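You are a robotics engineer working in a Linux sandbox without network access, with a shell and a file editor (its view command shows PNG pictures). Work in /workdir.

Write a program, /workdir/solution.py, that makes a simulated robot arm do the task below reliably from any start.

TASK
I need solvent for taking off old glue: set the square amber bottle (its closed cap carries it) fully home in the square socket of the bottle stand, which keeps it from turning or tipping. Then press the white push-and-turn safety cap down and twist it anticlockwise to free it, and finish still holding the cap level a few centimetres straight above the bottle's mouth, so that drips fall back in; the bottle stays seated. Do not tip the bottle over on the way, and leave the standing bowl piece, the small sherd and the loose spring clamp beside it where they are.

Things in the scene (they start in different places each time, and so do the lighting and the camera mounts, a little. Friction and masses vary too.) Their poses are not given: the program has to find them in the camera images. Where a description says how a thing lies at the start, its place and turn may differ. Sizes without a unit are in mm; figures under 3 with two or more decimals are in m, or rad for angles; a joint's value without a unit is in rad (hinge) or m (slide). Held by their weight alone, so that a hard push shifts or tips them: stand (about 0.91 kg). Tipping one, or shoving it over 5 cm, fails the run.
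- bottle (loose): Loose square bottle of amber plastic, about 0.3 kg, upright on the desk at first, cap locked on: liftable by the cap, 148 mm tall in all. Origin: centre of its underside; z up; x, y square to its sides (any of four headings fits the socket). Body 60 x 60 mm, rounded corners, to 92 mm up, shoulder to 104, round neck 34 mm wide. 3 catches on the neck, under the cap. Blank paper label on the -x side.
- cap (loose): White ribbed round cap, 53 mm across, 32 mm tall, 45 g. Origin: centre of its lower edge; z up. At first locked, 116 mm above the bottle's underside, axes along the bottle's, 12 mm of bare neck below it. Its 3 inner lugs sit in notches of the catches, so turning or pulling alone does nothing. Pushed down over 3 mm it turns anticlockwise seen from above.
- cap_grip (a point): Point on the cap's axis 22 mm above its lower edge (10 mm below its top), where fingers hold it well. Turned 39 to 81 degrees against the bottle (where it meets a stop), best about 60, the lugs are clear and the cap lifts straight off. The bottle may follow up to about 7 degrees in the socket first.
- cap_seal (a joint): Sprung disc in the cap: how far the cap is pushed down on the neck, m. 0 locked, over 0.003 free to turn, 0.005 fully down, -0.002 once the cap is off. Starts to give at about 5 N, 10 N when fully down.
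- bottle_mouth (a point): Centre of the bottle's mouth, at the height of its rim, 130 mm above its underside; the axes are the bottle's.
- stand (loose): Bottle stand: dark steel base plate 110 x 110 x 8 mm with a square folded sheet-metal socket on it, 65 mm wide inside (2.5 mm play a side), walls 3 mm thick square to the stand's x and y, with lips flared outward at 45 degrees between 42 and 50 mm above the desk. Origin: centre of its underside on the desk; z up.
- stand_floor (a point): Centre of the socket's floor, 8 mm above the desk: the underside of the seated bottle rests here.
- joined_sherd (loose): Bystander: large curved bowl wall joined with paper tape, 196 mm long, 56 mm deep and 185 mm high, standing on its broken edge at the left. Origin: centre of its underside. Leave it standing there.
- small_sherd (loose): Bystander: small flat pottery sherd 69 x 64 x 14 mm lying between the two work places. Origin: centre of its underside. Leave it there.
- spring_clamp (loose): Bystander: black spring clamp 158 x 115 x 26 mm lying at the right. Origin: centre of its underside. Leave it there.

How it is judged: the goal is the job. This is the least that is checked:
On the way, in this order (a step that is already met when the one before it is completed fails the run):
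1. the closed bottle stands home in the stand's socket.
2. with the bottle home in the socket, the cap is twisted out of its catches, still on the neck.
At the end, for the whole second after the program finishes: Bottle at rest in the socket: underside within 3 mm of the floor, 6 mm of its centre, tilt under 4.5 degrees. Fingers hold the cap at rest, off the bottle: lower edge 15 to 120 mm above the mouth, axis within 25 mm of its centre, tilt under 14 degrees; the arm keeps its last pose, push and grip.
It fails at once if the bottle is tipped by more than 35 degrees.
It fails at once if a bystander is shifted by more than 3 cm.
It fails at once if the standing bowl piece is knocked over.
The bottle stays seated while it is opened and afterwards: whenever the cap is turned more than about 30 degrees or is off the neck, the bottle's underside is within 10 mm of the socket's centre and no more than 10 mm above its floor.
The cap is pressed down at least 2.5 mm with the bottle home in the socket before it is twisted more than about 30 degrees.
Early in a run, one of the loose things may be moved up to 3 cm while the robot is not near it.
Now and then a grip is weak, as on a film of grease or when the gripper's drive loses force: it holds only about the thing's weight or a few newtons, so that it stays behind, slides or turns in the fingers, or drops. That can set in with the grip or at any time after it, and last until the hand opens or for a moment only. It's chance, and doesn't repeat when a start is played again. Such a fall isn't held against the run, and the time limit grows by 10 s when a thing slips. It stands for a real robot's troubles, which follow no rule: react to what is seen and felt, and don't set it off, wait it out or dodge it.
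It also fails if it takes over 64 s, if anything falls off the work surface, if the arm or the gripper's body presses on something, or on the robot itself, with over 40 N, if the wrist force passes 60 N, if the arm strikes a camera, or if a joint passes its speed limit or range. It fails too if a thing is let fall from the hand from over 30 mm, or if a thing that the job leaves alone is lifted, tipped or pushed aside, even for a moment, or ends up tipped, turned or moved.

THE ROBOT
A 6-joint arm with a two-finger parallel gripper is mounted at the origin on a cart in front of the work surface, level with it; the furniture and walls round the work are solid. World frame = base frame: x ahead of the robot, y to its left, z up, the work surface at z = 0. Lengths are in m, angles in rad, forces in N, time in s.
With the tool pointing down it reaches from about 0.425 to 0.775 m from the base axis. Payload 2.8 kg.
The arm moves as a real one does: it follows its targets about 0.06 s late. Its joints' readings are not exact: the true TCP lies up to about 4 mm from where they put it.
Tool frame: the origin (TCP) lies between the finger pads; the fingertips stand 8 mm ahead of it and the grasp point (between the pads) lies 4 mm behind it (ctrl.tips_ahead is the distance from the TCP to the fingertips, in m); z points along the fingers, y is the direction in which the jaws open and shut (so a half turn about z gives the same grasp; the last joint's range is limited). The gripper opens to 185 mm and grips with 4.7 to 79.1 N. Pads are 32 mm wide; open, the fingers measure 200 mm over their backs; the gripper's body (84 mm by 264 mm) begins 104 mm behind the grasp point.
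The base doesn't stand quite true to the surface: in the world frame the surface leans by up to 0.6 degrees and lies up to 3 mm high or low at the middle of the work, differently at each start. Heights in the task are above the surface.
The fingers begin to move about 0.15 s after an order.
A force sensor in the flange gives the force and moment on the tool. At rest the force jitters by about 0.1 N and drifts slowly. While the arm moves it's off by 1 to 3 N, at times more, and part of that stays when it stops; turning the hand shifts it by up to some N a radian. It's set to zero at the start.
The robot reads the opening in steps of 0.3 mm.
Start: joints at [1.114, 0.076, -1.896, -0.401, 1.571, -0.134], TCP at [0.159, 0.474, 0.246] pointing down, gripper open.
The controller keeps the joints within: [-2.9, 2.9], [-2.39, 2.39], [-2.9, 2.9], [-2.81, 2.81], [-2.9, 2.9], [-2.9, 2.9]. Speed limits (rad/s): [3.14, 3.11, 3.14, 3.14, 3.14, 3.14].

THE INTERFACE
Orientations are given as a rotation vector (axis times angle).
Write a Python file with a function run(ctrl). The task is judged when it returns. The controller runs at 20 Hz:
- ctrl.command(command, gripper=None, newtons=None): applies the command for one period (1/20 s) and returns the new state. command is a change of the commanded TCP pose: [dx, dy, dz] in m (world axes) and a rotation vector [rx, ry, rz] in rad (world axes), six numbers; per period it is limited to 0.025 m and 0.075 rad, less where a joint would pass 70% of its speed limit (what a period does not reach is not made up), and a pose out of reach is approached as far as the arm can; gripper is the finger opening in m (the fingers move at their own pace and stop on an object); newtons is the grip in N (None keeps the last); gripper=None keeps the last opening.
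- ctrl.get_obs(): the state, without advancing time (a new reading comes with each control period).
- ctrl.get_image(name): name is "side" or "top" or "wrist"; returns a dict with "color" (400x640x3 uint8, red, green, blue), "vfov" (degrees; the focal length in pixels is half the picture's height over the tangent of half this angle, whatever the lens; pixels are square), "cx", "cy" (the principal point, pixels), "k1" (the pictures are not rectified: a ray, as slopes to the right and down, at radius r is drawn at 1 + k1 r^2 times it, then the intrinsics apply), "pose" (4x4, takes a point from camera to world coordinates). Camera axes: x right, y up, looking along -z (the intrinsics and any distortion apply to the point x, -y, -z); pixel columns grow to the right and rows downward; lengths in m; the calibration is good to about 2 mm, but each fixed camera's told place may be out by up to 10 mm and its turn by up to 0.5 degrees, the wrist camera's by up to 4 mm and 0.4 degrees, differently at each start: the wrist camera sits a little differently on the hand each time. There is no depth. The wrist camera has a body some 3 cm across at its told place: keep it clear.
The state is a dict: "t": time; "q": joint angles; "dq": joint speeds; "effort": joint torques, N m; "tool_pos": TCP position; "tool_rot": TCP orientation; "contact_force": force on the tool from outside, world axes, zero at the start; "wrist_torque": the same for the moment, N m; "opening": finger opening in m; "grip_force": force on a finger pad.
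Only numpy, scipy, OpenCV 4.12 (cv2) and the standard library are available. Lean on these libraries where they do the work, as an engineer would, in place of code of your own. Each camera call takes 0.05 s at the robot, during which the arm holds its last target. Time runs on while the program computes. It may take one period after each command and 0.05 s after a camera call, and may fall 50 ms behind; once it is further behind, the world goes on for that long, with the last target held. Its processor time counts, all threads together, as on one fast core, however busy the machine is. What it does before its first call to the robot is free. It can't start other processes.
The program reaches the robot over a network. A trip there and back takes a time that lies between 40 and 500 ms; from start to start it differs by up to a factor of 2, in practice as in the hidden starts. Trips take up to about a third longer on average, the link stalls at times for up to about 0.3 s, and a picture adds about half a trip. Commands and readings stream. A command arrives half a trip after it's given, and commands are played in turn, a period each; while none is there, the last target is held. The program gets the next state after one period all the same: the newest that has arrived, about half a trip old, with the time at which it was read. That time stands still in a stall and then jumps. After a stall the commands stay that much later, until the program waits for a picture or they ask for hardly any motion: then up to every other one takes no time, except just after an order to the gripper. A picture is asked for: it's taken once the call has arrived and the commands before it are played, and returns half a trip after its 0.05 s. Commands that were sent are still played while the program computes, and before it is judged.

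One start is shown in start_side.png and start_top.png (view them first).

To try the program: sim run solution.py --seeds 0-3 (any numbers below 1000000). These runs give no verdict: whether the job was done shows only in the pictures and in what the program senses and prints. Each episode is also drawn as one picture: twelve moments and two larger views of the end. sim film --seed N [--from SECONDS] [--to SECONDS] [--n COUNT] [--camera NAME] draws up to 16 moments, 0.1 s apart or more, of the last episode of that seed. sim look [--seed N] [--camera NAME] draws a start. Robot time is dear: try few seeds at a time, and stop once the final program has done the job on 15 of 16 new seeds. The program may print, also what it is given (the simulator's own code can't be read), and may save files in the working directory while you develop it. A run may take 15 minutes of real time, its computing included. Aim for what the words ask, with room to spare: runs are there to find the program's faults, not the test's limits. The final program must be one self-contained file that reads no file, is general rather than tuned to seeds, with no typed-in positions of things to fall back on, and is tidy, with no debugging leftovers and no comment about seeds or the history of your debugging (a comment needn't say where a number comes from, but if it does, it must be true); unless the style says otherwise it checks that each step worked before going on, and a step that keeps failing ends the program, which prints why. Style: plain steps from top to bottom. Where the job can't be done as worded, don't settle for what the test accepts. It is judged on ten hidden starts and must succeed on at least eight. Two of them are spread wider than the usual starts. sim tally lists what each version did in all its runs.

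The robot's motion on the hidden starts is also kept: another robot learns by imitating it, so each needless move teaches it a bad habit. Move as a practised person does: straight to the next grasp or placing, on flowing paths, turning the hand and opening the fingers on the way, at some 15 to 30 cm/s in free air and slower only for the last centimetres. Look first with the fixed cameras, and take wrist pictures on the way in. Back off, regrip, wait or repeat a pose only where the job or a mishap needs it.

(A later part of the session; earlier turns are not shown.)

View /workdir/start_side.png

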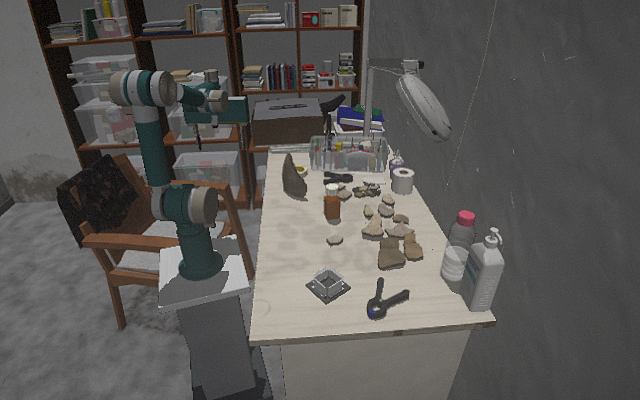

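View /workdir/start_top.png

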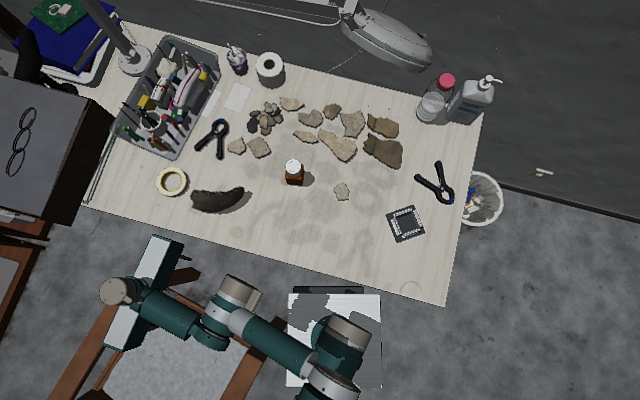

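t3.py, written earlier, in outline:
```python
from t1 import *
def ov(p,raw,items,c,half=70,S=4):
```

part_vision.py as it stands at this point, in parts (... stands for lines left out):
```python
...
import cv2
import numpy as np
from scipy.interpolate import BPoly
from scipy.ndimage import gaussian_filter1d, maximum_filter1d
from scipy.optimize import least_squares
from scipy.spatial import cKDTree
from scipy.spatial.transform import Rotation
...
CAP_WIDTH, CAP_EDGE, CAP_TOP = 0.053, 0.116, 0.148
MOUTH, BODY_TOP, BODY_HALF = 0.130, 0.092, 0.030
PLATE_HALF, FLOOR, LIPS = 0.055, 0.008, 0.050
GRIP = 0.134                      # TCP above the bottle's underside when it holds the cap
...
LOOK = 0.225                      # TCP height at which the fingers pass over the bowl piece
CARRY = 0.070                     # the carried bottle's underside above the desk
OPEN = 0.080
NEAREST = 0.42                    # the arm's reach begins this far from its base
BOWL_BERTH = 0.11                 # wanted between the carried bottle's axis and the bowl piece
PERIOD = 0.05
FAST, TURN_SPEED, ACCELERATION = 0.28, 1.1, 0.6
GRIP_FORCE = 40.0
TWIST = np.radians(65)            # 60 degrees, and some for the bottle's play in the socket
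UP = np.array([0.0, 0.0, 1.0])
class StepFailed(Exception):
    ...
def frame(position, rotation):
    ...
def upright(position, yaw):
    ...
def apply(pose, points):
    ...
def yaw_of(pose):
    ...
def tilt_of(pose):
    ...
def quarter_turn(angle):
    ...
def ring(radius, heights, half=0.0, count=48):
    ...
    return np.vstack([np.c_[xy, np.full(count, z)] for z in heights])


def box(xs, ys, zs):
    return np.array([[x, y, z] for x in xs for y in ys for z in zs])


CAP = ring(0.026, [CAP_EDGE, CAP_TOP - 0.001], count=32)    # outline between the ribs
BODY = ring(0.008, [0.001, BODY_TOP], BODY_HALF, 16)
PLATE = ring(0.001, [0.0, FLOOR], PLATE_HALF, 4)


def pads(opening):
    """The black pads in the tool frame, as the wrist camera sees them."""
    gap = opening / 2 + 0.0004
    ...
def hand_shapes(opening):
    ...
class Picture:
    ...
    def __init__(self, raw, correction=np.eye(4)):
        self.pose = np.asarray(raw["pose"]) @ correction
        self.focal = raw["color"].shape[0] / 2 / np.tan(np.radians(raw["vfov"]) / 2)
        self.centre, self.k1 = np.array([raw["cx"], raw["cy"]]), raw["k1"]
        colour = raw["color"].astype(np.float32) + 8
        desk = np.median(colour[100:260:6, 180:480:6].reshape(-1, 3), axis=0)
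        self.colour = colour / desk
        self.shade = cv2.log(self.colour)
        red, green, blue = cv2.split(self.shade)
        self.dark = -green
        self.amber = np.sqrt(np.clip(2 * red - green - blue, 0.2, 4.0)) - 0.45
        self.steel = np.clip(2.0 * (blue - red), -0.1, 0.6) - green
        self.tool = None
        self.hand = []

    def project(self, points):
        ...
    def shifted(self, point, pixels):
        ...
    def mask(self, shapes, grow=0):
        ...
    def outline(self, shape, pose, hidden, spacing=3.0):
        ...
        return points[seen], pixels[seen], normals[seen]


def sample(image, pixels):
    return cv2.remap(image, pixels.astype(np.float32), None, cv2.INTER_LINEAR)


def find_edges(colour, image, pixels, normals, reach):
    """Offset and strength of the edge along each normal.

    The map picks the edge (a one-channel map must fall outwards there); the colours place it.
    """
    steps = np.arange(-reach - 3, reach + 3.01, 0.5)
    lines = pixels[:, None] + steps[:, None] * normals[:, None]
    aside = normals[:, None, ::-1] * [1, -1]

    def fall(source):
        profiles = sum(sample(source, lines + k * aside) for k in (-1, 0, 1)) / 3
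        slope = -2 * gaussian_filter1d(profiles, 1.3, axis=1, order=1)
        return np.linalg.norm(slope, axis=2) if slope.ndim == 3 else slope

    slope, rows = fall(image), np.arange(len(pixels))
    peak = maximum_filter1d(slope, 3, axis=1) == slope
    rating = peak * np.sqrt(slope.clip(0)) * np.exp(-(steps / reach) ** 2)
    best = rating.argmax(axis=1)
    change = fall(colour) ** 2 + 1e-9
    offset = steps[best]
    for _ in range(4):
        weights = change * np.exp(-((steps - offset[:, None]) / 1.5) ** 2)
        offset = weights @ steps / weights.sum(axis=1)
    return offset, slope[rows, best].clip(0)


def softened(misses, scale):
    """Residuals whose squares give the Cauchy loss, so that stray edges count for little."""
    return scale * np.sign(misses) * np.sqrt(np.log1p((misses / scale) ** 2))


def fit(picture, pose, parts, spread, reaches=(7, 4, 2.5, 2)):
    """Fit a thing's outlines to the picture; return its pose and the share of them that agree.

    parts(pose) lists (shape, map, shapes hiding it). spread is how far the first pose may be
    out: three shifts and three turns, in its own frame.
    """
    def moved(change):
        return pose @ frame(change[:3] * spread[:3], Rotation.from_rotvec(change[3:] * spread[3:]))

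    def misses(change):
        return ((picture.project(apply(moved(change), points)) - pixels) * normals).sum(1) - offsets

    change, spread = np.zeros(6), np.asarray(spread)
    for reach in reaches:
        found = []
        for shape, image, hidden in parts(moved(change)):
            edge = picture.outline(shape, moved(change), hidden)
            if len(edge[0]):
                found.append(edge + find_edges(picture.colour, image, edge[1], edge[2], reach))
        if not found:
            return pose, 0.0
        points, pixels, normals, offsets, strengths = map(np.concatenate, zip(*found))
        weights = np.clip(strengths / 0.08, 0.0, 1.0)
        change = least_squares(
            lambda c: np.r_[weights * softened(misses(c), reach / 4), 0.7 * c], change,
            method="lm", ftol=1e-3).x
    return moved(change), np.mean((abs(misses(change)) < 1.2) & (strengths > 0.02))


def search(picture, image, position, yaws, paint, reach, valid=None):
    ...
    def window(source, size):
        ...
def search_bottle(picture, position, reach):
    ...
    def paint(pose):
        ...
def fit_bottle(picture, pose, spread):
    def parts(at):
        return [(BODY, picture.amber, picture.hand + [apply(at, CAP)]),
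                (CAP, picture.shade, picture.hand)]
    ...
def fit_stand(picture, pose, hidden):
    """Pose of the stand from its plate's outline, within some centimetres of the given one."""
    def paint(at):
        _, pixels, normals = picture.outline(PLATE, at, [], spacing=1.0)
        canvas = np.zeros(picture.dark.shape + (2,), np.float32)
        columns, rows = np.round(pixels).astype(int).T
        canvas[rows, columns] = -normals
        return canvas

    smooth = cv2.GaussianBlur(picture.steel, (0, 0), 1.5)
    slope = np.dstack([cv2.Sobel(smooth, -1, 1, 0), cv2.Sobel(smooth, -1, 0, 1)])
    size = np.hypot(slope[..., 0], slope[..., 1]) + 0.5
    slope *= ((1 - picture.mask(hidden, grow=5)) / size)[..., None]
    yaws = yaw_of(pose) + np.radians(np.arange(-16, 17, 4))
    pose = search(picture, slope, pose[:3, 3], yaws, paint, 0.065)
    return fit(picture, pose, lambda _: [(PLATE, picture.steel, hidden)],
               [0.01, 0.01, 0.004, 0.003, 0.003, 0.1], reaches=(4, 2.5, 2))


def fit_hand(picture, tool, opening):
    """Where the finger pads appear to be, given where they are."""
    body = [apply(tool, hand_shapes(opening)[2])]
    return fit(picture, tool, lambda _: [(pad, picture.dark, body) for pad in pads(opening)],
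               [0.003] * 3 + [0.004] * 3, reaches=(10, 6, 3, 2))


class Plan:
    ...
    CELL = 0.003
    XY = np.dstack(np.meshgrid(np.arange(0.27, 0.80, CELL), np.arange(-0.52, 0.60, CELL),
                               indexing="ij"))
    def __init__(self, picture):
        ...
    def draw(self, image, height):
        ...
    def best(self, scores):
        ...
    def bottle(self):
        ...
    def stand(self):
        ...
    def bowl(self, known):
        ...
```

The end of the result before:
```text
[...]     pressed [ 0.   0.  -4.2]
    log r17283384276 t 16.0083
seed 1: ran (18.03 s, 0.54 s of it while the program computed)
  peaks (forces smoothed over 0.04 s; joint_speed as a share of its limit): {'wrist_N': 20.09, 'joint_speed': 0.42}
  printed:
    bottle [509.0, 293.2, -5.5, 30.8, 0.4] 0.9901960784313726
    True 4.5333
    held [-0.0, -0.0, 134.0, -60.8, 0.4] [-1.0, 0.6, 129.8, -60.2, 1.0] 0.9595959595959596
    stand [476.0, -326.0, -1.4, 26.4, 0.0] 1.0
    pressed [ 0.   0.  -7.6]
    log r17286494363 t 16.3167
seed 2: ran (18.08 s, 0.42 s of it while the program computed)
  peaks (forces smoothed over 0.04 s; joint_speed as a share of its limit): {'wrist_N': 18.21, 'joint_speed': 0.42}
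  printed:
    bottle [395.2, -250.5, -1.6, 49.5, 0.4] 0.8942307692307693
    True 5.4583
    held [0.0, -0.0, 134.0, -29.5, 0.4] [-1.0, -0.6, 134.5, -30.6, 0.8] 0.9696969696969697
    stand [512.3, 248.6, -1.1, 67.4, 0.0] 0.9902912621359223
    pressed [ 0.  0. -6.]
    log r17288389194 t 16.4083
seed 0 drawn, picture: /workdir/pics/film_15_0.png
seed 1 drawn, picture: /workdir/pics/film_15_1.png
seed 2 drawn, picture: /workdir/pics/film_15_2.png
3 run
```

```bash
cd /workdir; cat > plog.py <<'E'
import sys,pickle,numpy as np
np.set_printoptions(precision=2,suppress=True,linewidth=170)
ims,log=pickle.load(open('data/%s.pkl'%sys.argv[1],'rb'));t0,t1=float(sys.argv[2]),float(sys.argv[3]);st=int(sys.argv[4]) if len(sys.argv)>4 else 1
for k,(p,y,g,o,c) in enumerate(log):
    if t0<=o['t']<=t1:
        for im in ims:
            if im['k']==k: print('  PIC',im['name'],im['obs']['t'],im['obs']['contact_force'])
        if k%st==0: print('%.2f z%.1f m%.1f y%.0f'%(o['t'],p[2]*1e3,o['tool_pos'][2]*1e3,np.degrees(y)),o['contact_force'],o['wrist_torque'],'%.1f %.1f'%(o['opening']*1e3,o['grip_force']))
E
python3 plog.py r17283384276 4.9 6.6; python3 plog.py r17283384276 9.5 17
cat > pims.py <<'E'
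import sys,pickle,numpy as np,cv2
rows=[]
for n in sys.argv[1:]:
    ims,log=pickle.load(open('data/%s.pkl'%n,'rb'))
    rows.append([im['color'][80:320,190:470] for im in ims[2:-1] if im['name']=='wrist'])
m=max(map(len,rows))
cv2.imwrite('pics/w.png',np.vstack([np.hstack(r+[0*r[0]]*(m-len(r))) for r in rows])[...,::-1])
E
python3 pims.py r17283384276 r17286494363 r17288389194
```

View /workdir/pics/w.png

View /workdir/pics/film_15_1.png

```text
4.90 z144.2 m172.4 y-52 [ 6.49 -5.    0.63] [-0.15 -0.19 -0.05] 80.1 0.0
4.94 z139.3 m165.0 y-52 [ 6.79 -4.11  1.12] [-0.16 -0.19 -0.06] 80.1 0.0
5.00 z135.8 m155.0 y-52 [ 6.72 -5.14 -0.22] [-0.17 -0.21 -0.05] 80.1 0.0
5.05 z133.8 m147.4 y-52 [ 5.92 -4.83 -0.87] [-0.16 -0.21 -0.06] 80.1 0.0
5.09 z133.0 m142.4 y-52 [ 5.37 -4.2  -1.75] [-0.16 -0.2  -0.06] 80.1 0.0
5.14 z133.0 m137.8 y-52 [ 4.57 -5.13 -2.52] [-0.18 -0.21 -0.05] 80.1 0.0
5.20 z133.0 m134.6 y-52 [ 5.49 -5.43 -0.95] [-0.18 -0.19 -0.05] 80.1 0.0
5.24 z133.0 m133.7 y-52 [ 5.91 -4.86 -0.11] [-0.16 -0.2  -0.06] 80.1 0.0
5.29 z133.0 m133.6 y-52 [ 5.69 -4.58  0.4 ] [-0.15 -0.17 -0.05] 80.1 0.0
5.35 z133.0 m133.8 y-52 [ 6.06 -4.02  0.7 ] [-0.16 -0.21 -0.06] 80.1 0.0
5.40 z133.0 m133.9 y-52 [ 5.57 -3.98 -0.24] [-0.16 -0.2  -0.06] 77.1 0.0
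5.45 z133.0 m133.9 y-52 [ 5.66 -4.45  0.35] [-0.15 -0.2  -0.06] 69.7 0.0
5.49 z133.0 m133.9 y-52 [ 6.09 -4.78  0.63] [-0.17 -0.21 -0.05] 62.6 0.0
5.55 z133.0 m133.8 y-52 [ 5.11 -5.52  1.85] [-0.29 -0.05 -0.05] 52.5 35.4
5.60 z133.0 m133.7 y-52 [ 5.23 -5.53  1.62] [-0.31 -0.09 -0.06] 52.2 40.0
5.65 z133.7 m133.7 y-52 [ 5.14 -5.18  2.19] [-0.33 -0.08 -0.05] 52.2 40.0
5.70 z135.9 m133.7 y-52 [ 5.1  -5.26  2.26] [-0.37 -0.07 -0.05] 52.2 40.0
5.75 z139.6 m133.7 y-52 [ 5.45 -5.61  2.37] [-0.38 -0.09 -0.06] 52.2 40.0
5.80 z144.8 m133.8 y-52 [ 5.73 -5.39 -0.68] [-0.35 -0.15 -0.05] 52.2 40.0
5.85 z151.5 m133.9 y-52 [ 7.27 -5.51 -3.55] [-0.31 -0.41 -0.06] 52.2 40.0
5.90 z159.6 m134.6 y-52 [ 5.45 -5.54 -5.08] [-0.14 -0.1  -0.06] 52.2 40.0
5.94 z169.0 m137.2 y-52 [ 6.32 -4.29 -5.82] [-0.14 -0.1  -0.06] 52.2 40.0
5.99 z179.5 m143.1 y-52 [ 6.85 -3.39 -4.93] [-0.19 -0.19 -0.06] 52.2 40.0
6.04 z190.1 m150.9 y-52 [ 6.69 -5.35 -4.26] [-0.27 -0.23 -0.06] 52.2 40.0
6.10 z198.8 m161.6 y-51 [ 6.27 -4.69 -4.13] [-0.34 -0.21 -0.06] 52.2 40.0
6.15 z203.1 m171.9 y-51 [ 5.24 -5.99 -3.67] [-0.43 -0.2  -0.06] 52.2 40.0
6.19 z203.8 m181.2 y-49 [ 5.02 -8.24 -3.61] [-0.49 -0.14 -0.05] 52.2 40.0
6.25 z203.8 m193.7 y-48 [ 3.98 -7.66 -1.46] [-0.48 -0.12 -0.06] 52.2 40.0
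6.29 z203.8 m200.8 y-46 [ 2.41 -7.05 -1.92] [-0.25  0.02 -0.06] 52.2 40.0
6.34 z203.8 m206.8 y-43 [ 5.46 -6.25  0.54] [-0.33 -0.31 -0.07] 52.2 40.0
6.40 z203.8 m208.1 y-40 [ 5.65 -4.41 -2.76] [-0.16 -0.26 -0.07] 52.2 40.0
6.45 z203.8 m206.3 y-37 [ 5.3  -3.24 -3.88] [-0.09 -0.17 -0.05] 52.2 40.0
6.50 z203.8 m204.5 y-34 [ 2.72 -4.31 -4.94] [-0.12 -0.11 -0.05] 52.2 40.0
6.55 z203.8 m203.4 y-31 [ 2.39 -5.   -4.89] [-0.07 -0.09 -0.04] 52.2 40.0
6.59 z203.8 m203.2 y-28 [ 3.93 -4.2  -5.07] [-0.11 -0.15 -0.04] 52.2 40.0
9.52 z146.1 m152.5 y-8 [ 0.76 -0.17 -3.31] [-0.05 -0.01 -0.01] 52.2 40.0
9.57 z145.5 m149.6 y-8 [ 1.41 -0.44 -2.72] [-0.04 -0.03  0.01] 52.2 40.0
9.62 z144.9 m146.9 y-8 [ 1.95 -0.15 -3.18] [-0.05  0.01  0.  ] 52.2 40.0
9.67 z144.3 m145.9 y-8 [ 0.42 -0.96 -3.28] [-0.07  0.06  0.01] 52.2 40.0
9.72 z143.7 m145.6 y-8 [ 0.68 -0.64 -3.37] [-0.06  0.    0.  ] 52.2 40.0
9.77 z143.1 m145.8 y-8 [ 0.61 -0.37 -2.49] [-0.05 -0.01 -0.01] 52.2 40.0
9.82 z142.5 m145.6 y-8 [ 1.35 -0.63 -2.65] [-0.05 -0.02 -0.01] 52.2 40.0
9.88 z141.9 m145.2 y-8 [ 0.81 -0.3  -2.51] [-0.06  0.01 -0.  ] 52.2 40.0
9.92 z141.3 m144.6 y-8 [ 0.83 -0.27 -2.5 ] [-0.05  0.   -0.  ] 52.2 40.0
9.97 z140.7 m143.9 y-8 [ 0.46 -0.06  1.  ] [ 0.07  0.   -0.01] 52.2 40.0
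10.03 z140.1 m143.7 y-8 [0.29 0.86 2.  ] [ 0.19  0.15 -0.01] 52.2 40.0
10.07 z139.9 m143.5 y-8 [0.48 0.91 4.09] [ 0.26  0.14 -0.01] 52.2 40.0
10.12 z139.7 m143.2 y-8 [0.86 1.73 5.64] [ 0.32  0.09 -0.02] 52.2 40.0
10.17 z139.5 m142.7 y-8 [0.49 1.89 6.26] [ 0.33  0.08 -0.01] 52.2 40.0
10.22 z139.3 m142.2 y-8 [0.97 1.27 6.55] [ 0.26 -0.06 -0.01] 52.2 40.0
10.28 z139.1 m142.0 y-8 [1.   0.82 6.86] [ 0.31  0.03 -0.01] 52.2 40.0
10.32 z138.9 m141.9 y-8 [0.68 1.39 7.17] [ 0.36  0.12 -0.01] 52.2 40.0
10.38 z138.7 m141.7 y-8 [0.68 1.27 7.29] [ 0.37  0.15 -0.01] 52.2 40.0
10.43 z138.5 m141.6 y-8 [0.83 1.39 7.39] [ 0.38  0.16 -0.  ] 52.2 40.0
10.47 z138.3 m141.4 y-8 [0.63 1.46 7.55] [ 0.41  0.18 -0.01] 52.2 40.0
10.53 z138.1 m141.2 y-8 [0.26 1.42 7.58] [ 0.38  0.22 -0.02] 52.2 40.0
10.57 z137.9 m141.0 y-8 [0.07 1.47 7.96] [ 0.39  0.22 -0.01] 52.2 40.0
10.62 z137.7 m140.9 y-8 [0.19 1.54 8.16] [ 0.4   0.25 -0.01] 52.2 40.0
10.67 z137.5 m140.7 y-8 [0.48 1.55 8.46] [ 0.41  0.27 -0.01] 52.2 40.0
10.72 z137.3 m140.5 y-8 [-0.07  1.41  8.46] [ 0.42  0.31 -0.01] 52.2 40.0
10.77 z137.1 m140.3 y-8 [-0.37  1.8   8.92] [ 0.43  0.34 -0.01] 52.2 40.0
10.82 z136.9 m140.2 y-8 [-0.38  1.63  8.81] [ 0.44  0.35 -0.01] 52.2 40.0
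10.88 z136.7 m139.9 y-8 [-0.41  1.85  9.22] [ 0.46  0.4  -0.01] 52.2 40.0
10.92 z136.5 m139.8 y-8 [0.28 1.56 9.2 ] [ 0.38  0.29 -0.01] 52.2 40.0
10.97 z136.3 m139.6 y-8 [-0.38  1.36  9.32] [ 0.4   0.41 -0.01] 52.2 40.0
11.03 z136.1 m139.4 y-8 [-0.56  1.75  9.54] [ 0.41  0.43 -0.01] 52.2 40.0
11.07 z135.9 m139.3 y-8 [-0.49  1.88  9.35] [ 0.4   0.46 -0.01] 52.2 40.0
11.12 z135.7 m139.1 y-8 [-0.91  1.44  9.55] [ 0.4   0.5  -0.01] 52.2 40.0
11.18 z135.5 m138.9 y-8 [-1.42  1.53  9.49] [ 0.39  0.54 -0.01] 52.2 40.0
11.22 z135.3 m138.7 y-8 [-1.58  1.9   9.19] [ 0.4   0.55 -0.01] 52.2 40.0
11.27 z135.1 m138.6 y-8 [-1.43  1.34 10.1 ] [0.32 0.57 0.  ] 52.2 40.0
11.32 z134.9 m138.5 y-8 [-2.77  0.16 12.2 ] [0.16 0.84 0.01] 52.2 40.0
11.38 z134.7 m138.5 y-8 [-2.55 -0.34 12.96] [0.03 0.82 0.  ] 52.2 40.0
11.43 z134.5 m138.5 y-8 [-2.45 -0.39 13.79] [-0.02  0.87  0.01] 52.2 40.0
11.47 z134.5 m138.5 y-8 [-2.94 -0.24 14.43] [-0.04  0.91  0.02] 52.2 40.0
11.53 z134.5 m138.5 y-8 [-3.   -0.38 15.79] [-0.05  0.97  0.01] 52.2 40.0
11.57 z134.5 m138.5 y-8 [-3.06 -0.06 16.75] [-0.05  1.    0.  ] 52.2 40.0
11.62 z134.5 m138.5 y-8 [-3.16 -0.2  17.2 ] [-0.04  1.    0.  ] 52.2 40.0
11.67 z134.5 m138.5 y-8 [-3.21 -0.41 16.9 ] [-0.05  1.    0.01] 52.2 40.0
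11.72 z134.5 m138.5 y-8 [-3.2  -0.12 16.73] [-0.05  1.01  0.01] 52.2 40.0
11.78 z134.5 m138.5 y-8 [-2.81 -0.08 16.9 ] [-0.05  1.01  0.01] 52.2 40.0
11.82 z134.5 m138.5 y-8 [-2.78 -0.12 17.09] [-0.05  1.    0.  ] 52.2 40.0
  PIC wrist 12.0333 [-2.91 -0.3  16.78]
12.09 z134.5 m138.5 y-8 [-2.73 -0.06 17.  ] [-0.05  1.    0.01] 52.2 40.0
12.13 z134.5 m138.5 y-7 [-3.17 -0.19 16.61] [-0.05  0.99  0.01] 52.2 40.0
12.18 z134.5 m138.5 y-5 [-3.06 -0.04 16.85] [-0.04  1.01  0.  ] 52.2 40.0
12.23 z134.5 m138.5 y-4 [-3.    0.06 16.9 ] [-0.04  1.   -0.  ] 52.2 40.0
12.28 z134.5 m138.5 y-2 [-1.38  0.5  15.71] [ 0.07  0.56 -0.05] 52.2 40.0
12.33 z134.5 m138.5 y1 [ 0.38  1.03 16.1 ] [ 0.09  0.19 -0.05] 52.2 40.0
12.39 z134.5 m138.5 y4 [-0.64  1.19 14.88] [ 0.18  0.19 -0.05] 52.2 40.0
12.44 z134.5 m138.5 y7 [-0.91  1.62 15.82] [ 0.16  0.18 -0.05] 52.2 40.0
12.49 z134.5 m138.5 y10 [-0.6   2.08 15.7 ] [ 0.15  0.18 -0.04] 52.2 40.0
12.54 z134.5 m138.5 y14 [-1.    1.72 16.97] [ 0.15  0.25 -0.03] 52.2 40.0
12.59 z134.5 m138.5 y17 [-1.49  1.77 19.51] [ 0.15  0.2  -0.05] 52.2 40.0
12.64 z134.5 m138.4 y21 [-2.53  1.43 21.05] [ 0.14  0.26 -0.05] 52.2 40.0
12.68 z134.5 m138.4 y25 [-2.79  0.1  19.42] [ 0.12  0.27 -0.05] 52.2 40.0
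12.74 z134.5 m138.4 y28 [-3.39  0.47 20.73] [ 0.12  0.34 -0.05] 52.2 40.0
12.79 z134.5 m138.4 y32 [-4.6   1.29 19.97] [ 0.09  0.43 -0.05] 52.2 40.0
12.83 z134.5 m138.4 y36 [-5.34  0.47 21.13] [ 0.05  0.44 -0.04] 52.2 40.0
12.88 z134.5 m138.4 y39 [-5.83  0.84 20.53] [ 0.05  0.47 -0.05] 52.2 40.0
12.93 z134.5 m138.4 y43 [-5.42 -0.2  20.03] [ 0.01  0.48 -0.04] 52.2 40.0
12.98 z134.5 m138.4 y46 [-5.99 -0.86 20.56] [ 0.    0.49 -0.04] 52.2 40.0
13.04 z134.5 m138.4 y48 [-6.03 -0.91 20.75] [-0.04  0.51 -0.03] 52.2 40.0
13.09 z134.5 m138.4 y51 [-6.68 -0.15 19.8 ] [-0.04  0.54 -0.04] 52.2 40.0
13.14 z134.5 m138.4 y53 [-7.12 -2.01 20.19] [-0.08  0.54 -0.03] 52.2 40.0
13.19 z134.5 m138.4 y55 [-7.74 -0.79 20.43] [-0.08  0.56 -0.05] 52.2 40.0
13.24 z134.5 m138.4 y56 [-8.6 -1.4 19.3] [-0.1   0.57 -0.04] 52.2 40.0
13.29 z134.5 m138.4 y57 [-8.43 -1.97 19.22] [-0.13  0.57 -0.03] 52.2 40.0
13.34 z134.5 m138.4 y57 [-8.88 -1.8  20.12] [-0.12  0.61 -0.05] 52.2 40.0
13.39 z134.5 m138.4 y57 [-8.55 -2.02 19.92] [-0.13  0.61 -0.05] 52.2 40.0
13.43 z134.5 m138.4 y57 [-9.9  -1.45 20.34] [-0.13  0.61 -0.05] 52.2 40.0
13.48 z134.5 m138.4 y57 [-9.98 -1.51 19.84] [-0.13  0.62 -0.05] 52.2 40.0
13.53 z134.5 m138.4 y57 [-9.31 -1.56 19.63] [-0.14  0.56 -0.04] 52.2 40.0
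13.58 z134.5 m138.4 y57 [-9.41 -1.69 19.96] [-0.13  0.58 -0.06] 52.2 40.0
  PIC wrist 13.8 [-9.63 -1.95 19.85]
13.85 z135.1 m138.4 y57 [-9.39 -1.85 19.8 ] [-0.14  0.58 -0.06] 52.2 40.0
13.91 z135.8 m138.4 y57 [-9.42 -1.86 20.13] [-0.13  0.59 -0.06] 52.2 40.0
13.96 z136.5 m138.4 y57 [-9.56 -1.87 20.54] [-0.13  0.54 -0.05] 52.2 40.0
14.00 z137.2 m138.4 y57 [-8.03 -1.65 20.48] [-0.12  0.27 -0.06] 52.2 40.0
14.05 z138.0 m138.4 y57 [-7.43 -1.61 19.46] [-0.14  0.03 -0.03] 52.2 40.0
14.10 z138.7 m138.4 y57 [-6.42 -1.79 19.27] [-0.16 -0.2  -0.04] 52.2 40.0
14.16 z139.4 m138.4 y57 [-5.13 -1.8  15.47] [-0.17 -0.43 -0.01] 52.2 40.0
14.21 z140.2 m138.5 y57 [-5.25 -2.01 13.18] [-0.13 -0.41  0.  ] 52.2 40.0
14.26 z140.9 m138.5 y57 [-5.91 -2.18 10.2 ] [-0.12 -0.32 -0.  ] 52.2 40.0
14.30 z141.6 m138.5 y57 [-5.97 -1.88  9.64] [-0.14 -0.28 -0.  ] 52.2 40.0
14.36 z142.3 m139.0 y57 [-6.06 -2.41  8.89] [-0.16 -0.28 -0.  ] 52.2 40.0
14.41 z143.1 m139.6 y57 [-5.73 -2.61  8.63] [-0.17 -0.28 -0.01] 52.2 40.0
14.46 z143.8 m140.2 y57 [-5.89 -2.85  7.71] [-0.18 -0.25 -0.  ] 52.2 40.0
14.51 z144.5 m140.8 y57 [-6.01 -2.35  7.85] [-0.18 -0.23 -0.  ] 52.2 40.0
14.56 z145.3 m141.3 y57 [-6.28 -2.9   6.7 ] [-0.17 -0.2  -0.  ] 52.2 40.0
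14.61 z146.0 m141.9 y57 [-6.26 -2.91  6.07] [-0.18 -0.2   0.01] 52.2 40.0
14.66 z146.5 m142.4 y57 [-6.7  -2.63  5.02] [-0.17 -0.17 -0.01] 52.2 40.0
14.71 z146.5 m143.0 y57 [-6.54 -2.49  4.55] [-0.17 -0.14 -0.  ] 52.2 40.0
14.75 z146.5 m143.5 y57 [-6.8  -2.86  4.18] [-0.2  -0.13 -0.01] 52.2 40.0
14.80 z146.5 m144.0 y57 [-6.8  -2.86  3.84] [-0.21 -0.08  0.  ] 52.2 40.0
14.85 z146.5 m144.4 y57 [-7.06 -2.97  3.3 ] [-0.22 -0.02 -0.  ] 52.2 40.0
14.91 z146.5 m144.8 y57 [-7.67 -3.17  2.76] [-0.27  0.12 -0.01] 52.2 40.0
  PIC wrist 15.1333 [-8.3  -2.41 -0.68]
15.18 z147.2 m145.8 y57 [-8.3  -2.44 -0.56] [-0.12  0.28  0.  ] 52.2 40.0
15.23 z149.2 m146.1 y57 [-7.91 -2.89 -0.84] [-0.12  0.28  0.  ] 52.2 40.0
15.28 z152.6 m146.3 y57 [-7.92 -2.69 -0.74] [-0.12  0.27 -0.  ] 52.2 40.0
15.32 z157.2 m146.7 y57 [-8.22 -2.48 -1.26] [-0.12  0.26 -0.  ] 52.2 40.0
15.38 z161.9 m147.9 y57 [-8.32 -3.24 -1.86] [-0.13  0.27  0.  ] 52.2 40.0
15.43 z166.6 m150.5 y57 [-7.83 -2.7  -2.29] [-0.13  0.27  0.01] 52.2 40.0
15.48 z171.4 m154.8 y57 [-9.05 -2.44 -0.72] [-0.12  0.31 -0.  ] 52.2 40.0
15.53 z176.1 m159.3 y57 [-8.48 -2.79 -1.55] [-0.12  0.26 -0.  ] 52.2 40.0
15.58 z180.9 m165.7 y57 [-7.74 -3.48 -0.69] [-0.11  0.25 -0.  ] 52.2 40.0
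15.63 z185.4 m170.9 y57 [-7.26 -2.58 -0.78] [-0.1   0.26 -0.  ] 52.2 40.0
15.68 z188.8 m175.0 y57 [-6.84 -2.46 -0.97] [-0.12  0.27 -0.01] 52.2 40.0
15.73 z190.8 m180.5 y57 [-6.76 -2.2  -0.45] [-0.12  0.27  0.01] 52.2 40.0
15.78 z191.5 m185.2 y57 [-7.59 -1.75 -1.01] [-0.12  0.3   0.  ] 52.2 40.0
```

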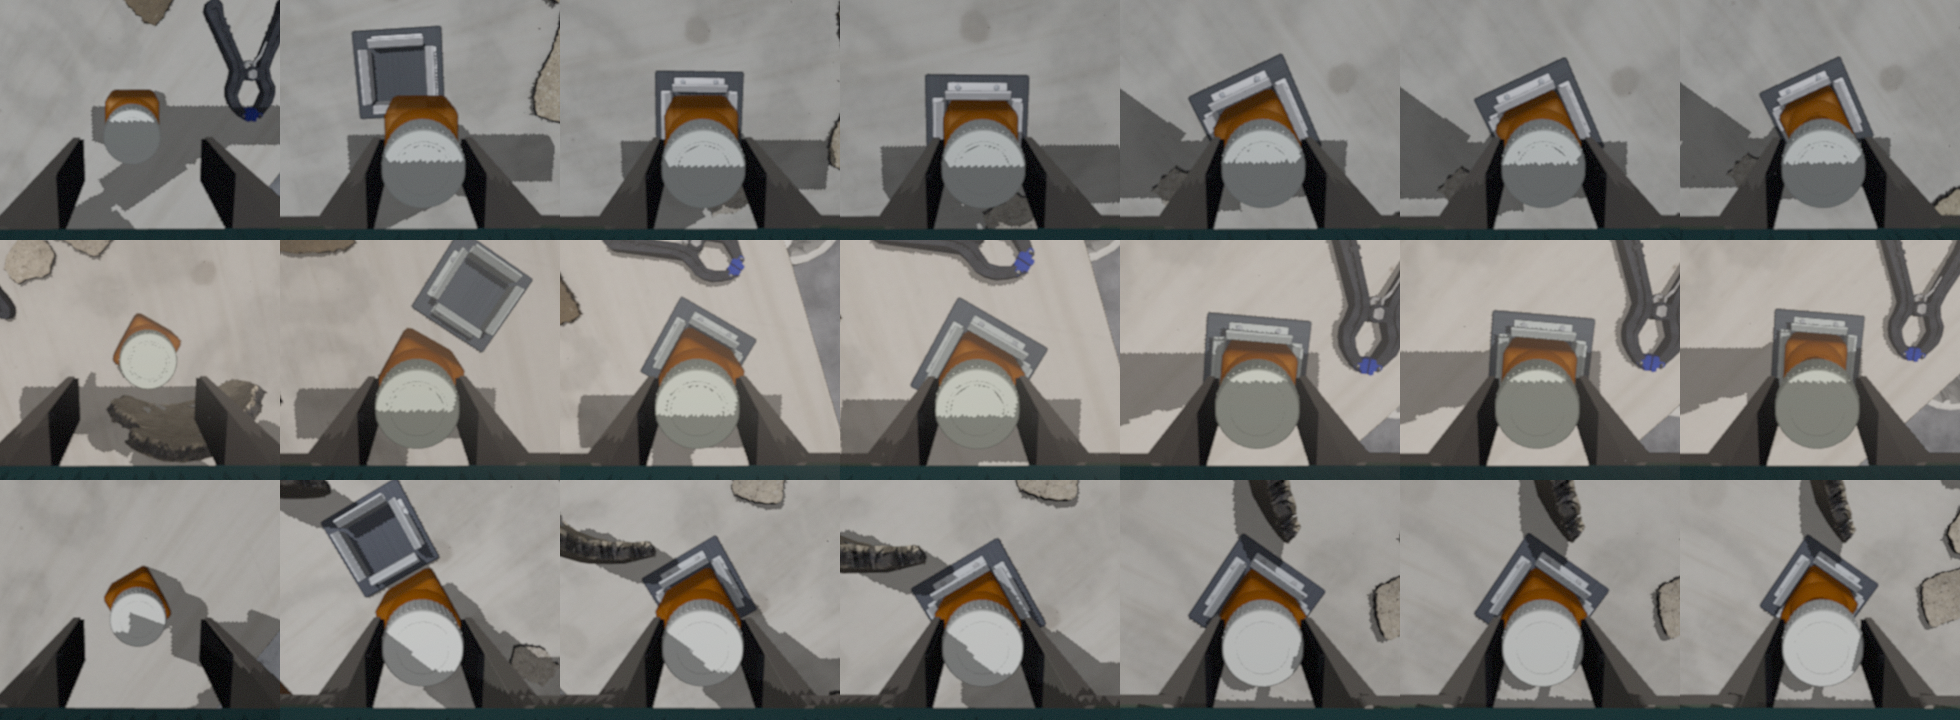

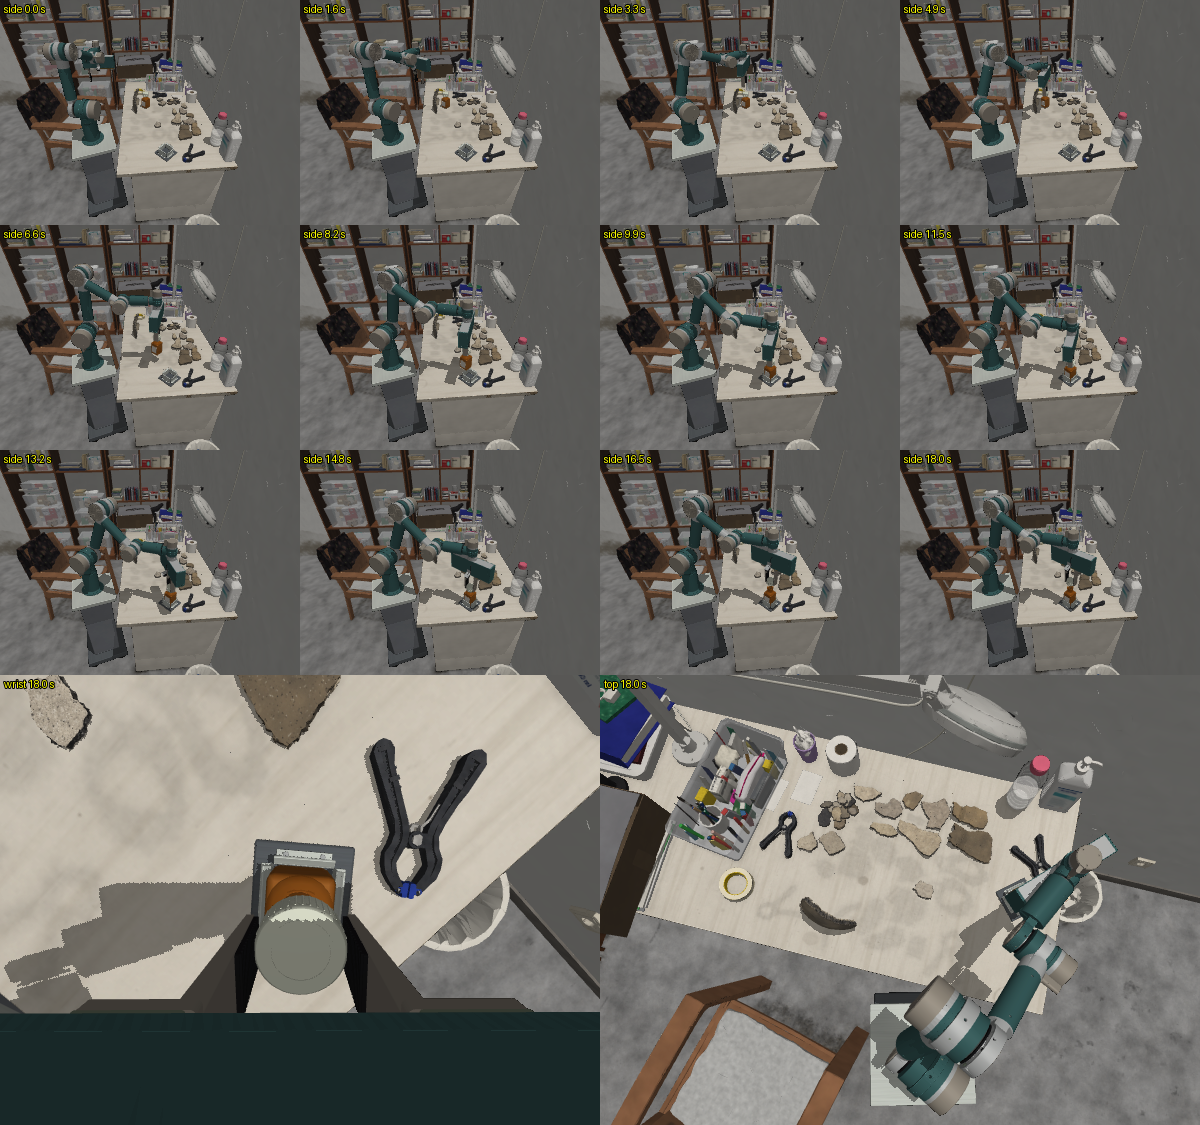

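```bash
cd /workdir; cat > t4.py <<'E'
import part_vision as V, pickle, itertools
from part_vision import *
from t3 import ov
np.set_printoptions(precision=2,suppress=True,linewidth=190)
def tool(o): return frame(o['tool_pos'],Rotation.from_rotvec(o['tool_rot']))
S=[]
for n,hy in (('r17283384276',.7),('r17286494363',-60.2),('r17288389194',-30.6)):
    ims,log=pickle.load(open('data/%s.pkl'%n,'rb'))
    T=tool(ims[1]['obs']);p=Picture(ims[1]);F,q=fit_hand(p,T,ims[1]['obs']['opening'])
    corr=np.linalg.inv(p.pose)@T@np.linalg.inv(F)@p.pose; tic=np.linalg.inv(p.pose)@T
    for im in ims[3:5]:
        p=Picture(im,corr);p.tool=im['pose']@tic;p.hand=[apply(p.tool,x) for x in hand_shapes(im['obs']['opening'])]
        H=frame([0,0,.134],Rotation.from_euler('xz',[np.pi,np.radians(hy)]));S.append((p,H,im))
def ev(pr=False):
    R=[];A=[]
    for p,H,im in S:
        B,q=fit_bottle(p,p.tool@H,[.004,.004,.004,.05,.05,.1]);h=np.linalg.inv(p.tool)@B
        R.append(np.r_[apply(h,.138*UP)*1e3,h[:2,3]*1e3,q]);A.append(ov(p,im,[(V.BODY,B,p.hand+[apply(B,V.CAP)]),(V.CAP,B,p.hand)],B[:3,3]+.1*UP,70))
    if pr: print(np.array(R));cv2.imwrite('pics/w.png',np.vstack([np.hstack(A[0::2]),np.hstack(A[1::2])])[...,::-1])
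    return np.mean(R,0)
ev(True)
for r,top,lo,bz,cr in [(.026,.147,.116,.001,.008),(.0263,.147,.116,.001,.008),(.0265,.146,.116,.001,.008),(.026,.148,.116,.001,.008),(.026,.147,.116,.004,.008),(.026,.147,.116,.001,.01),(.026,.147,.116,.001,.006)]:
    V.CAP=ring(r,[lo,top],count=32);V.BODY=ring(cr,[bz,.092],.03,16);print(r,top,lo,bz,cr,ev())
E
python3 t4.py
```

View /workdir/pics/w.png

```text
[[ 1.63  0.15 -6.22 -0.47 -0.61  0.89]
 [ 1.37  0.07 -5.77  1.13 -0.47  0.79]
 [ 1.37  0.32 -8.29 -1.04  0.64  0.97]
 [ 0.45 -0.18 -5.45  1.69  1.    0.89]
 [ 0.89 -0.5  -3.55 -1.02 -0.58  0.97]
 [ 0.32 -0.49 -2.64  1.57 -0.98  0.9 ]]
0.026 0.147 0.116 0.001 0.008 [ 1.   -0.1  -5.32  0.31 -0.17  0.9 ]
0.0263 0.147 0.116 0.001 0.008 [ 0.24 -0.07 -3.27  0.19 -0.14  0.91]
0.0265 0.146 0.116 0.001 0.008 [ 0.02 -0.07 -3.43  0.23 -0.14  0.92]
0.026 0.148 0.116 0.001 0.008 [ 0.73 -0.09 -3.86  0.17 -0.17  0.9 ]
0.026 0.147 0.116 0.004 0.008 [ 0.95 -0.1  -5.22  0.53 -0.22  0.89]
0.026 0.147 0.116 0.001 0.01 [ 1.02 -0.1  -5.42  0.58 -0.11  0.92]
0.026 0.147 0.116 0.001 0.006 [ 1.03 -0.1  -5.37  0.22 -0.25  0.85]
```

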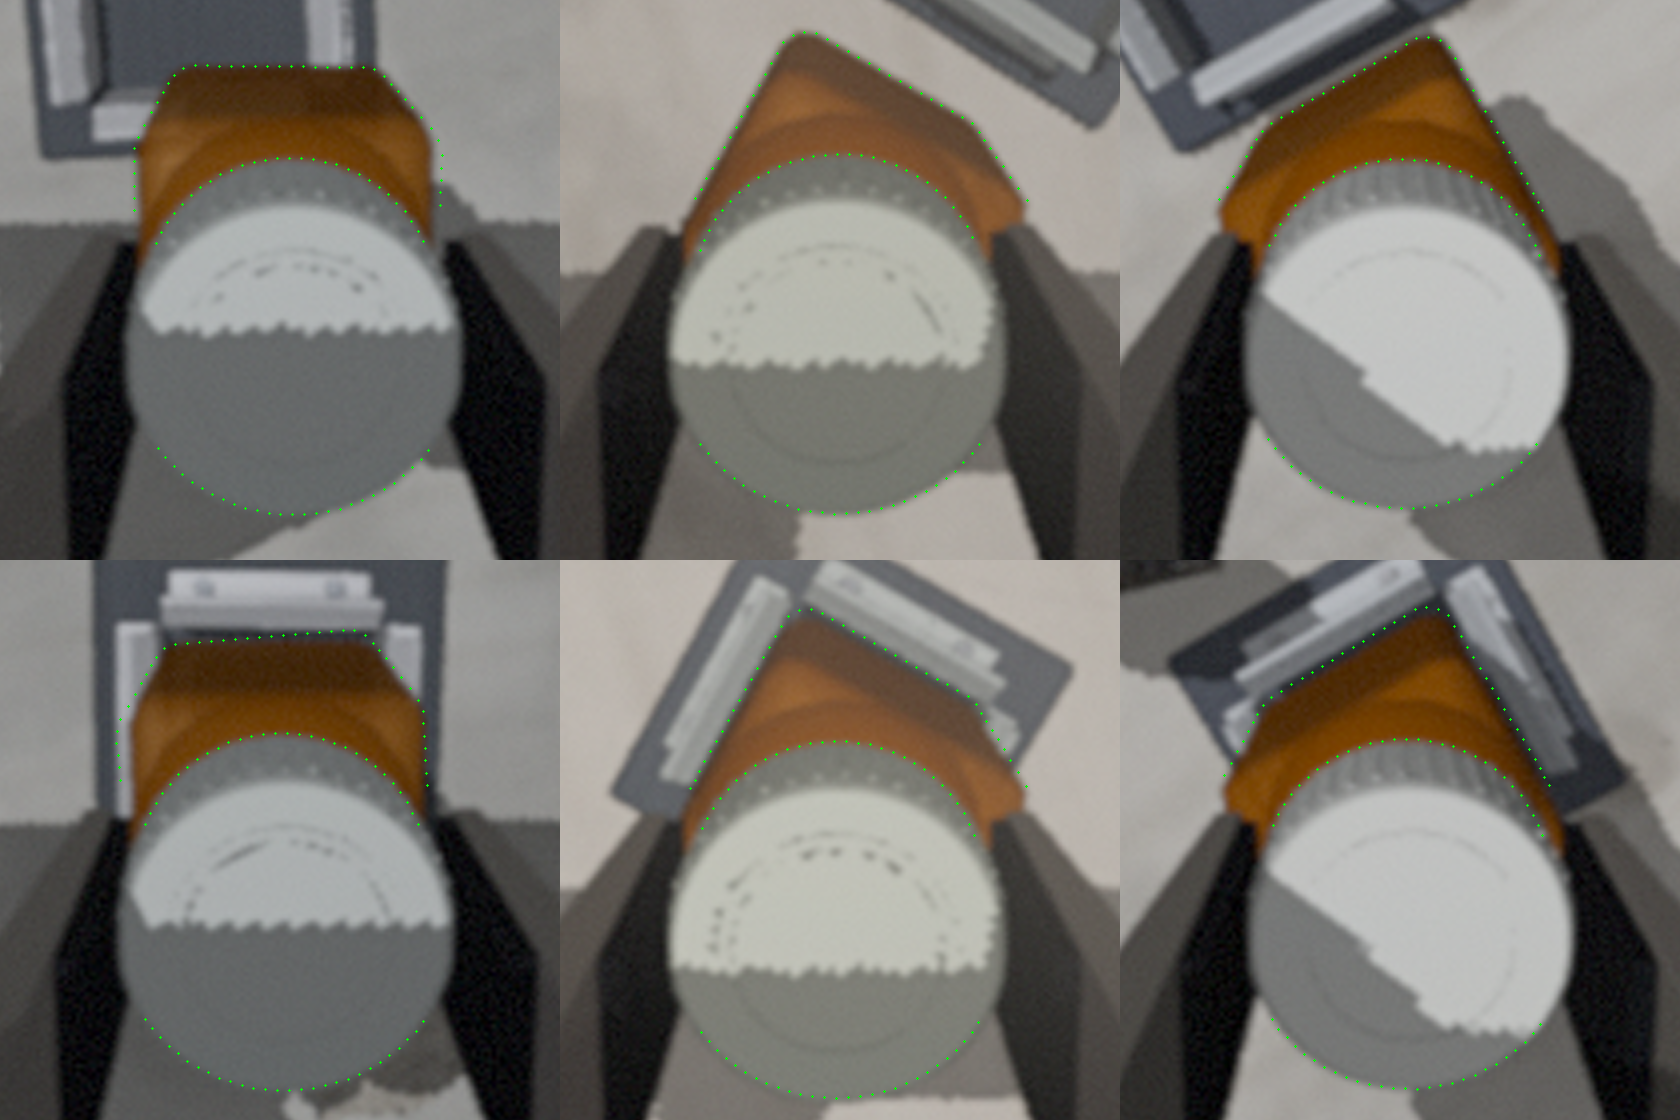

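```bash
cd /workdir; python3 - <<'E'
s=open('part_vision.py').read()
s=s.replace('''        self.dark = -green
        self.amber = np.sqrt(np.clip(2 * red - green - blue, 0.2, 4.0)) - 0.45
        self.steel = np.clip(2.0 * (blue - red), -0.1, 0.6) - green
''','''        self.dark = -green
        self.amber = np.sqrt(np.clip(2 * red - green - blue, 0.2, 4.0)) - 0.45
        self.steel = np.clip(2.0 * (blue - red), -0.1, 0.6) - green
        self.warmth = self.colour[..., 0] - self.colour[..., 2]
''')
s=s.replace("def find_edges(colour, image, pixels","def find_edges(picking, placing, pixels")
s=s.replace("The map picks the edge (a one-channel map must fall outwards there); the colours place it.","One map picks the edge (it must fall outwards there, unless it is in colour). The other,\n    which is linear in the pixel values, places it.")
s=s.replace("fall(image)","fall(picking)").replace("fall(colour)","fall(placing)")
s=s.replace("for shape, image, hidden in","for shape, picking, placing, hidden in").replace("find_edges(picture.colour, image,","find_edges(picking, placing,")
s=s.replace("(shape, map, shapes hiding it). spread is how far the first pose may be\n    out:","(shape, its two maps, shapes hiding it). spread is how far the first pose\n    may be out:")
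s=s.replace("(BODY, picture.amber, ","(BODY, picture.amber, picture.warmth, ").replace("(CAP, picture.shade, ","(CAP, picture.shade, picture.colour, ").replace("(PLATE, picture.steel, ","(PLATE, picture.steel, picture.colour, ")
s=s.replace('''    return fit(picture, tool, lambda _: [(pad, picture.dark, body) for pad in pads(opening)],
               [0.003] * 3 + [0.004] * 3, reaches=(10, 6, 3, 2))''','''    parts = [(pad, picture.dark, picture.colour, body) for pad in pads(opening)]
    return fit(picture, tool, lambda _: parts, [0.003] * 3 + [0.004] * 3, reaches=(10, 6, 3, 2))''')
s=s.replace("ring(0.026, [CAP_EDGE, CAP_TOP - 0.001], count=32)    # outline between the ribs","ring(0.0264, [CAP_EDGE, CAP_TOP - 0.001], count=32)")
s=s.replace("ring(0.008, [0.001, BODY_TOP]","ring(0.009, [0.001, BODY_TOP - 0.004]")
open('part_vision.py','w').write(s)
s=open('t4.py').read()
s=s[:s.index('for r,top')]+'''
for h,bz,bt,cr in [(.03,.001,.092,.009),(.03,.001,.088,.009),(.03,.001,.084,.009),(.0295,.001,.092,.009),(.0295,.001,.088,.009),(.029,.001,.092,.009),(.03,.004,.088,.009),(.03,.001,.088,.011),(.0295,.001,.088,.007)]:
    V.BODY=ring(cr,[bz,bt],h,16);print(h,bz,bt,cr,ev())
'''
open('t4.py','w').write(s)
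E
python3 t4.py; python3 t3.py | tail -24
```

```text
[[ 0.67  0.2  -3.6  -0.85 -1.04  0.93]
 [ 0.65  0.14 -3.53 -0.63 -0.61  0.98]
 [ 0.5   0.18 -5.84 -1.94  1.33  0.96]
 [ 0.03 -0.17 -3.8  -0.98  1.15  0.93]
 [-0.04 -0.39 -0.9  -2.02 -1.35  0.97]
 [-0.19 -0.42 -0.7  -1.13 -1.12  0.98]]
0.03 0.001 0.092 0.009 [ 0.28 -0.08 -3.08 -1.26 -0.28  0.93]
0.03 0.001 0.088 0.009 [ 0.27 -0.08 -3.06 -1.26 -0.28  0.96]
0.03 0.001 0.084 0.009 [ 0.27 -0.07 -3.06 -1.25 -0.28  0.96]
0.0295 0.001 0.092 0.009 [ 0.21 -0.05 -3.04 -0.53 -0.32  0.95]
0.0295 0.001 0.088 0.009 [ 0.21 -0.05 -3.04 -0.53 -0.3   0.96]
0.029 0.001 0.092 0.009 [ 0.14 -0.03 -2.96  0.14 -0.49  0.95]
0.03 0.004 0.088 0.009 [ 0.2  -0.07 -2.93 -1.02 -0.31  0.96]
0.03 0.001 0.088 0.011 [ 0.33 -0.06 -3.24 -1.06 -0.33  0.95]
0.0295 0.001 0.088 0.007 [ 0.15 -0.06 -2.83 -0.79 -0.33  0.96]
top [489.5 107.4   0.  -40.    0. ] [ 477.  -115.     0.     7.5    0. ]
b0 [485.7 117.7 -10.7 -30.5   0.1] 1.0 0.09
b0b [485.7 117.7 -10.7 -30.4   0.1] 0.97 0.101
b1 [485.  117.9  -4.3 -30.2   0.4] 0.89 0.104
s1 [ 498.8 -114.6   -6.7    5.3    0. ] 1.0 0.155
s1b [ 498.8 -114.6   -6.8    5.3    0. ] 1.0 0.167
top [506.4 306.9   0.   30.    0. ] [ 441. -301.    0.   30.    0.]
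b0 [510.1 292.5 -12.6  30.3   0.2] 1.0 0.139
b0b [510.1 292.6 -12.8  30.2   0.1] 1.0 0.203
b1 [507.8 291.8 -14.1  30.3   0.3] 0.91 0.198
s1 [ 475.7 -326.4   -3.2   26.4    0. ] 0.99 0.289
s1b [ 475.7 -326.3   -3.1   26.4    0. ] 0.99 0.336
top [ 491.  -250.5    0.    30.     0. ] [504. 104.   0. -30.   0.]
b0 [ 484.9 -246.    -7.1   20.6    0.3] 1.0 0.193
b0b [ 484.8 -245.8   -7.2   20.1    0.2] 1.0 0.208
b1 [ 484.1 -245.7   -4.    19.2    0.4] 1.0 0.133
s1 [502.2  89.7  -2.  -27.2   0. ] 1.0 0.179
s1b [502.3  89.6  -1.8 -27.    0. ] 1.0 0.178
top [ 403.5 -253.8    0.   -40.     0. ] [507.  239.    0.  -22.5   0. ]
b0 [ 395.1 -251.3   -9.4  -42.1    0.4] 0.95 0.112
b0b [ 395.  -251.3   -9.6  -41.9    0.4] 0.96 0.11
b1 [ 394.2 -251.    -7.   -38.7    0.4] 0.92 0.112
s1 [513.2 248.6  -1.7 -22.7   0. ] 0.99 0.168
s1b [513.2 248.6  -1.5 -22.7   0. ] 1.0 0.162
```

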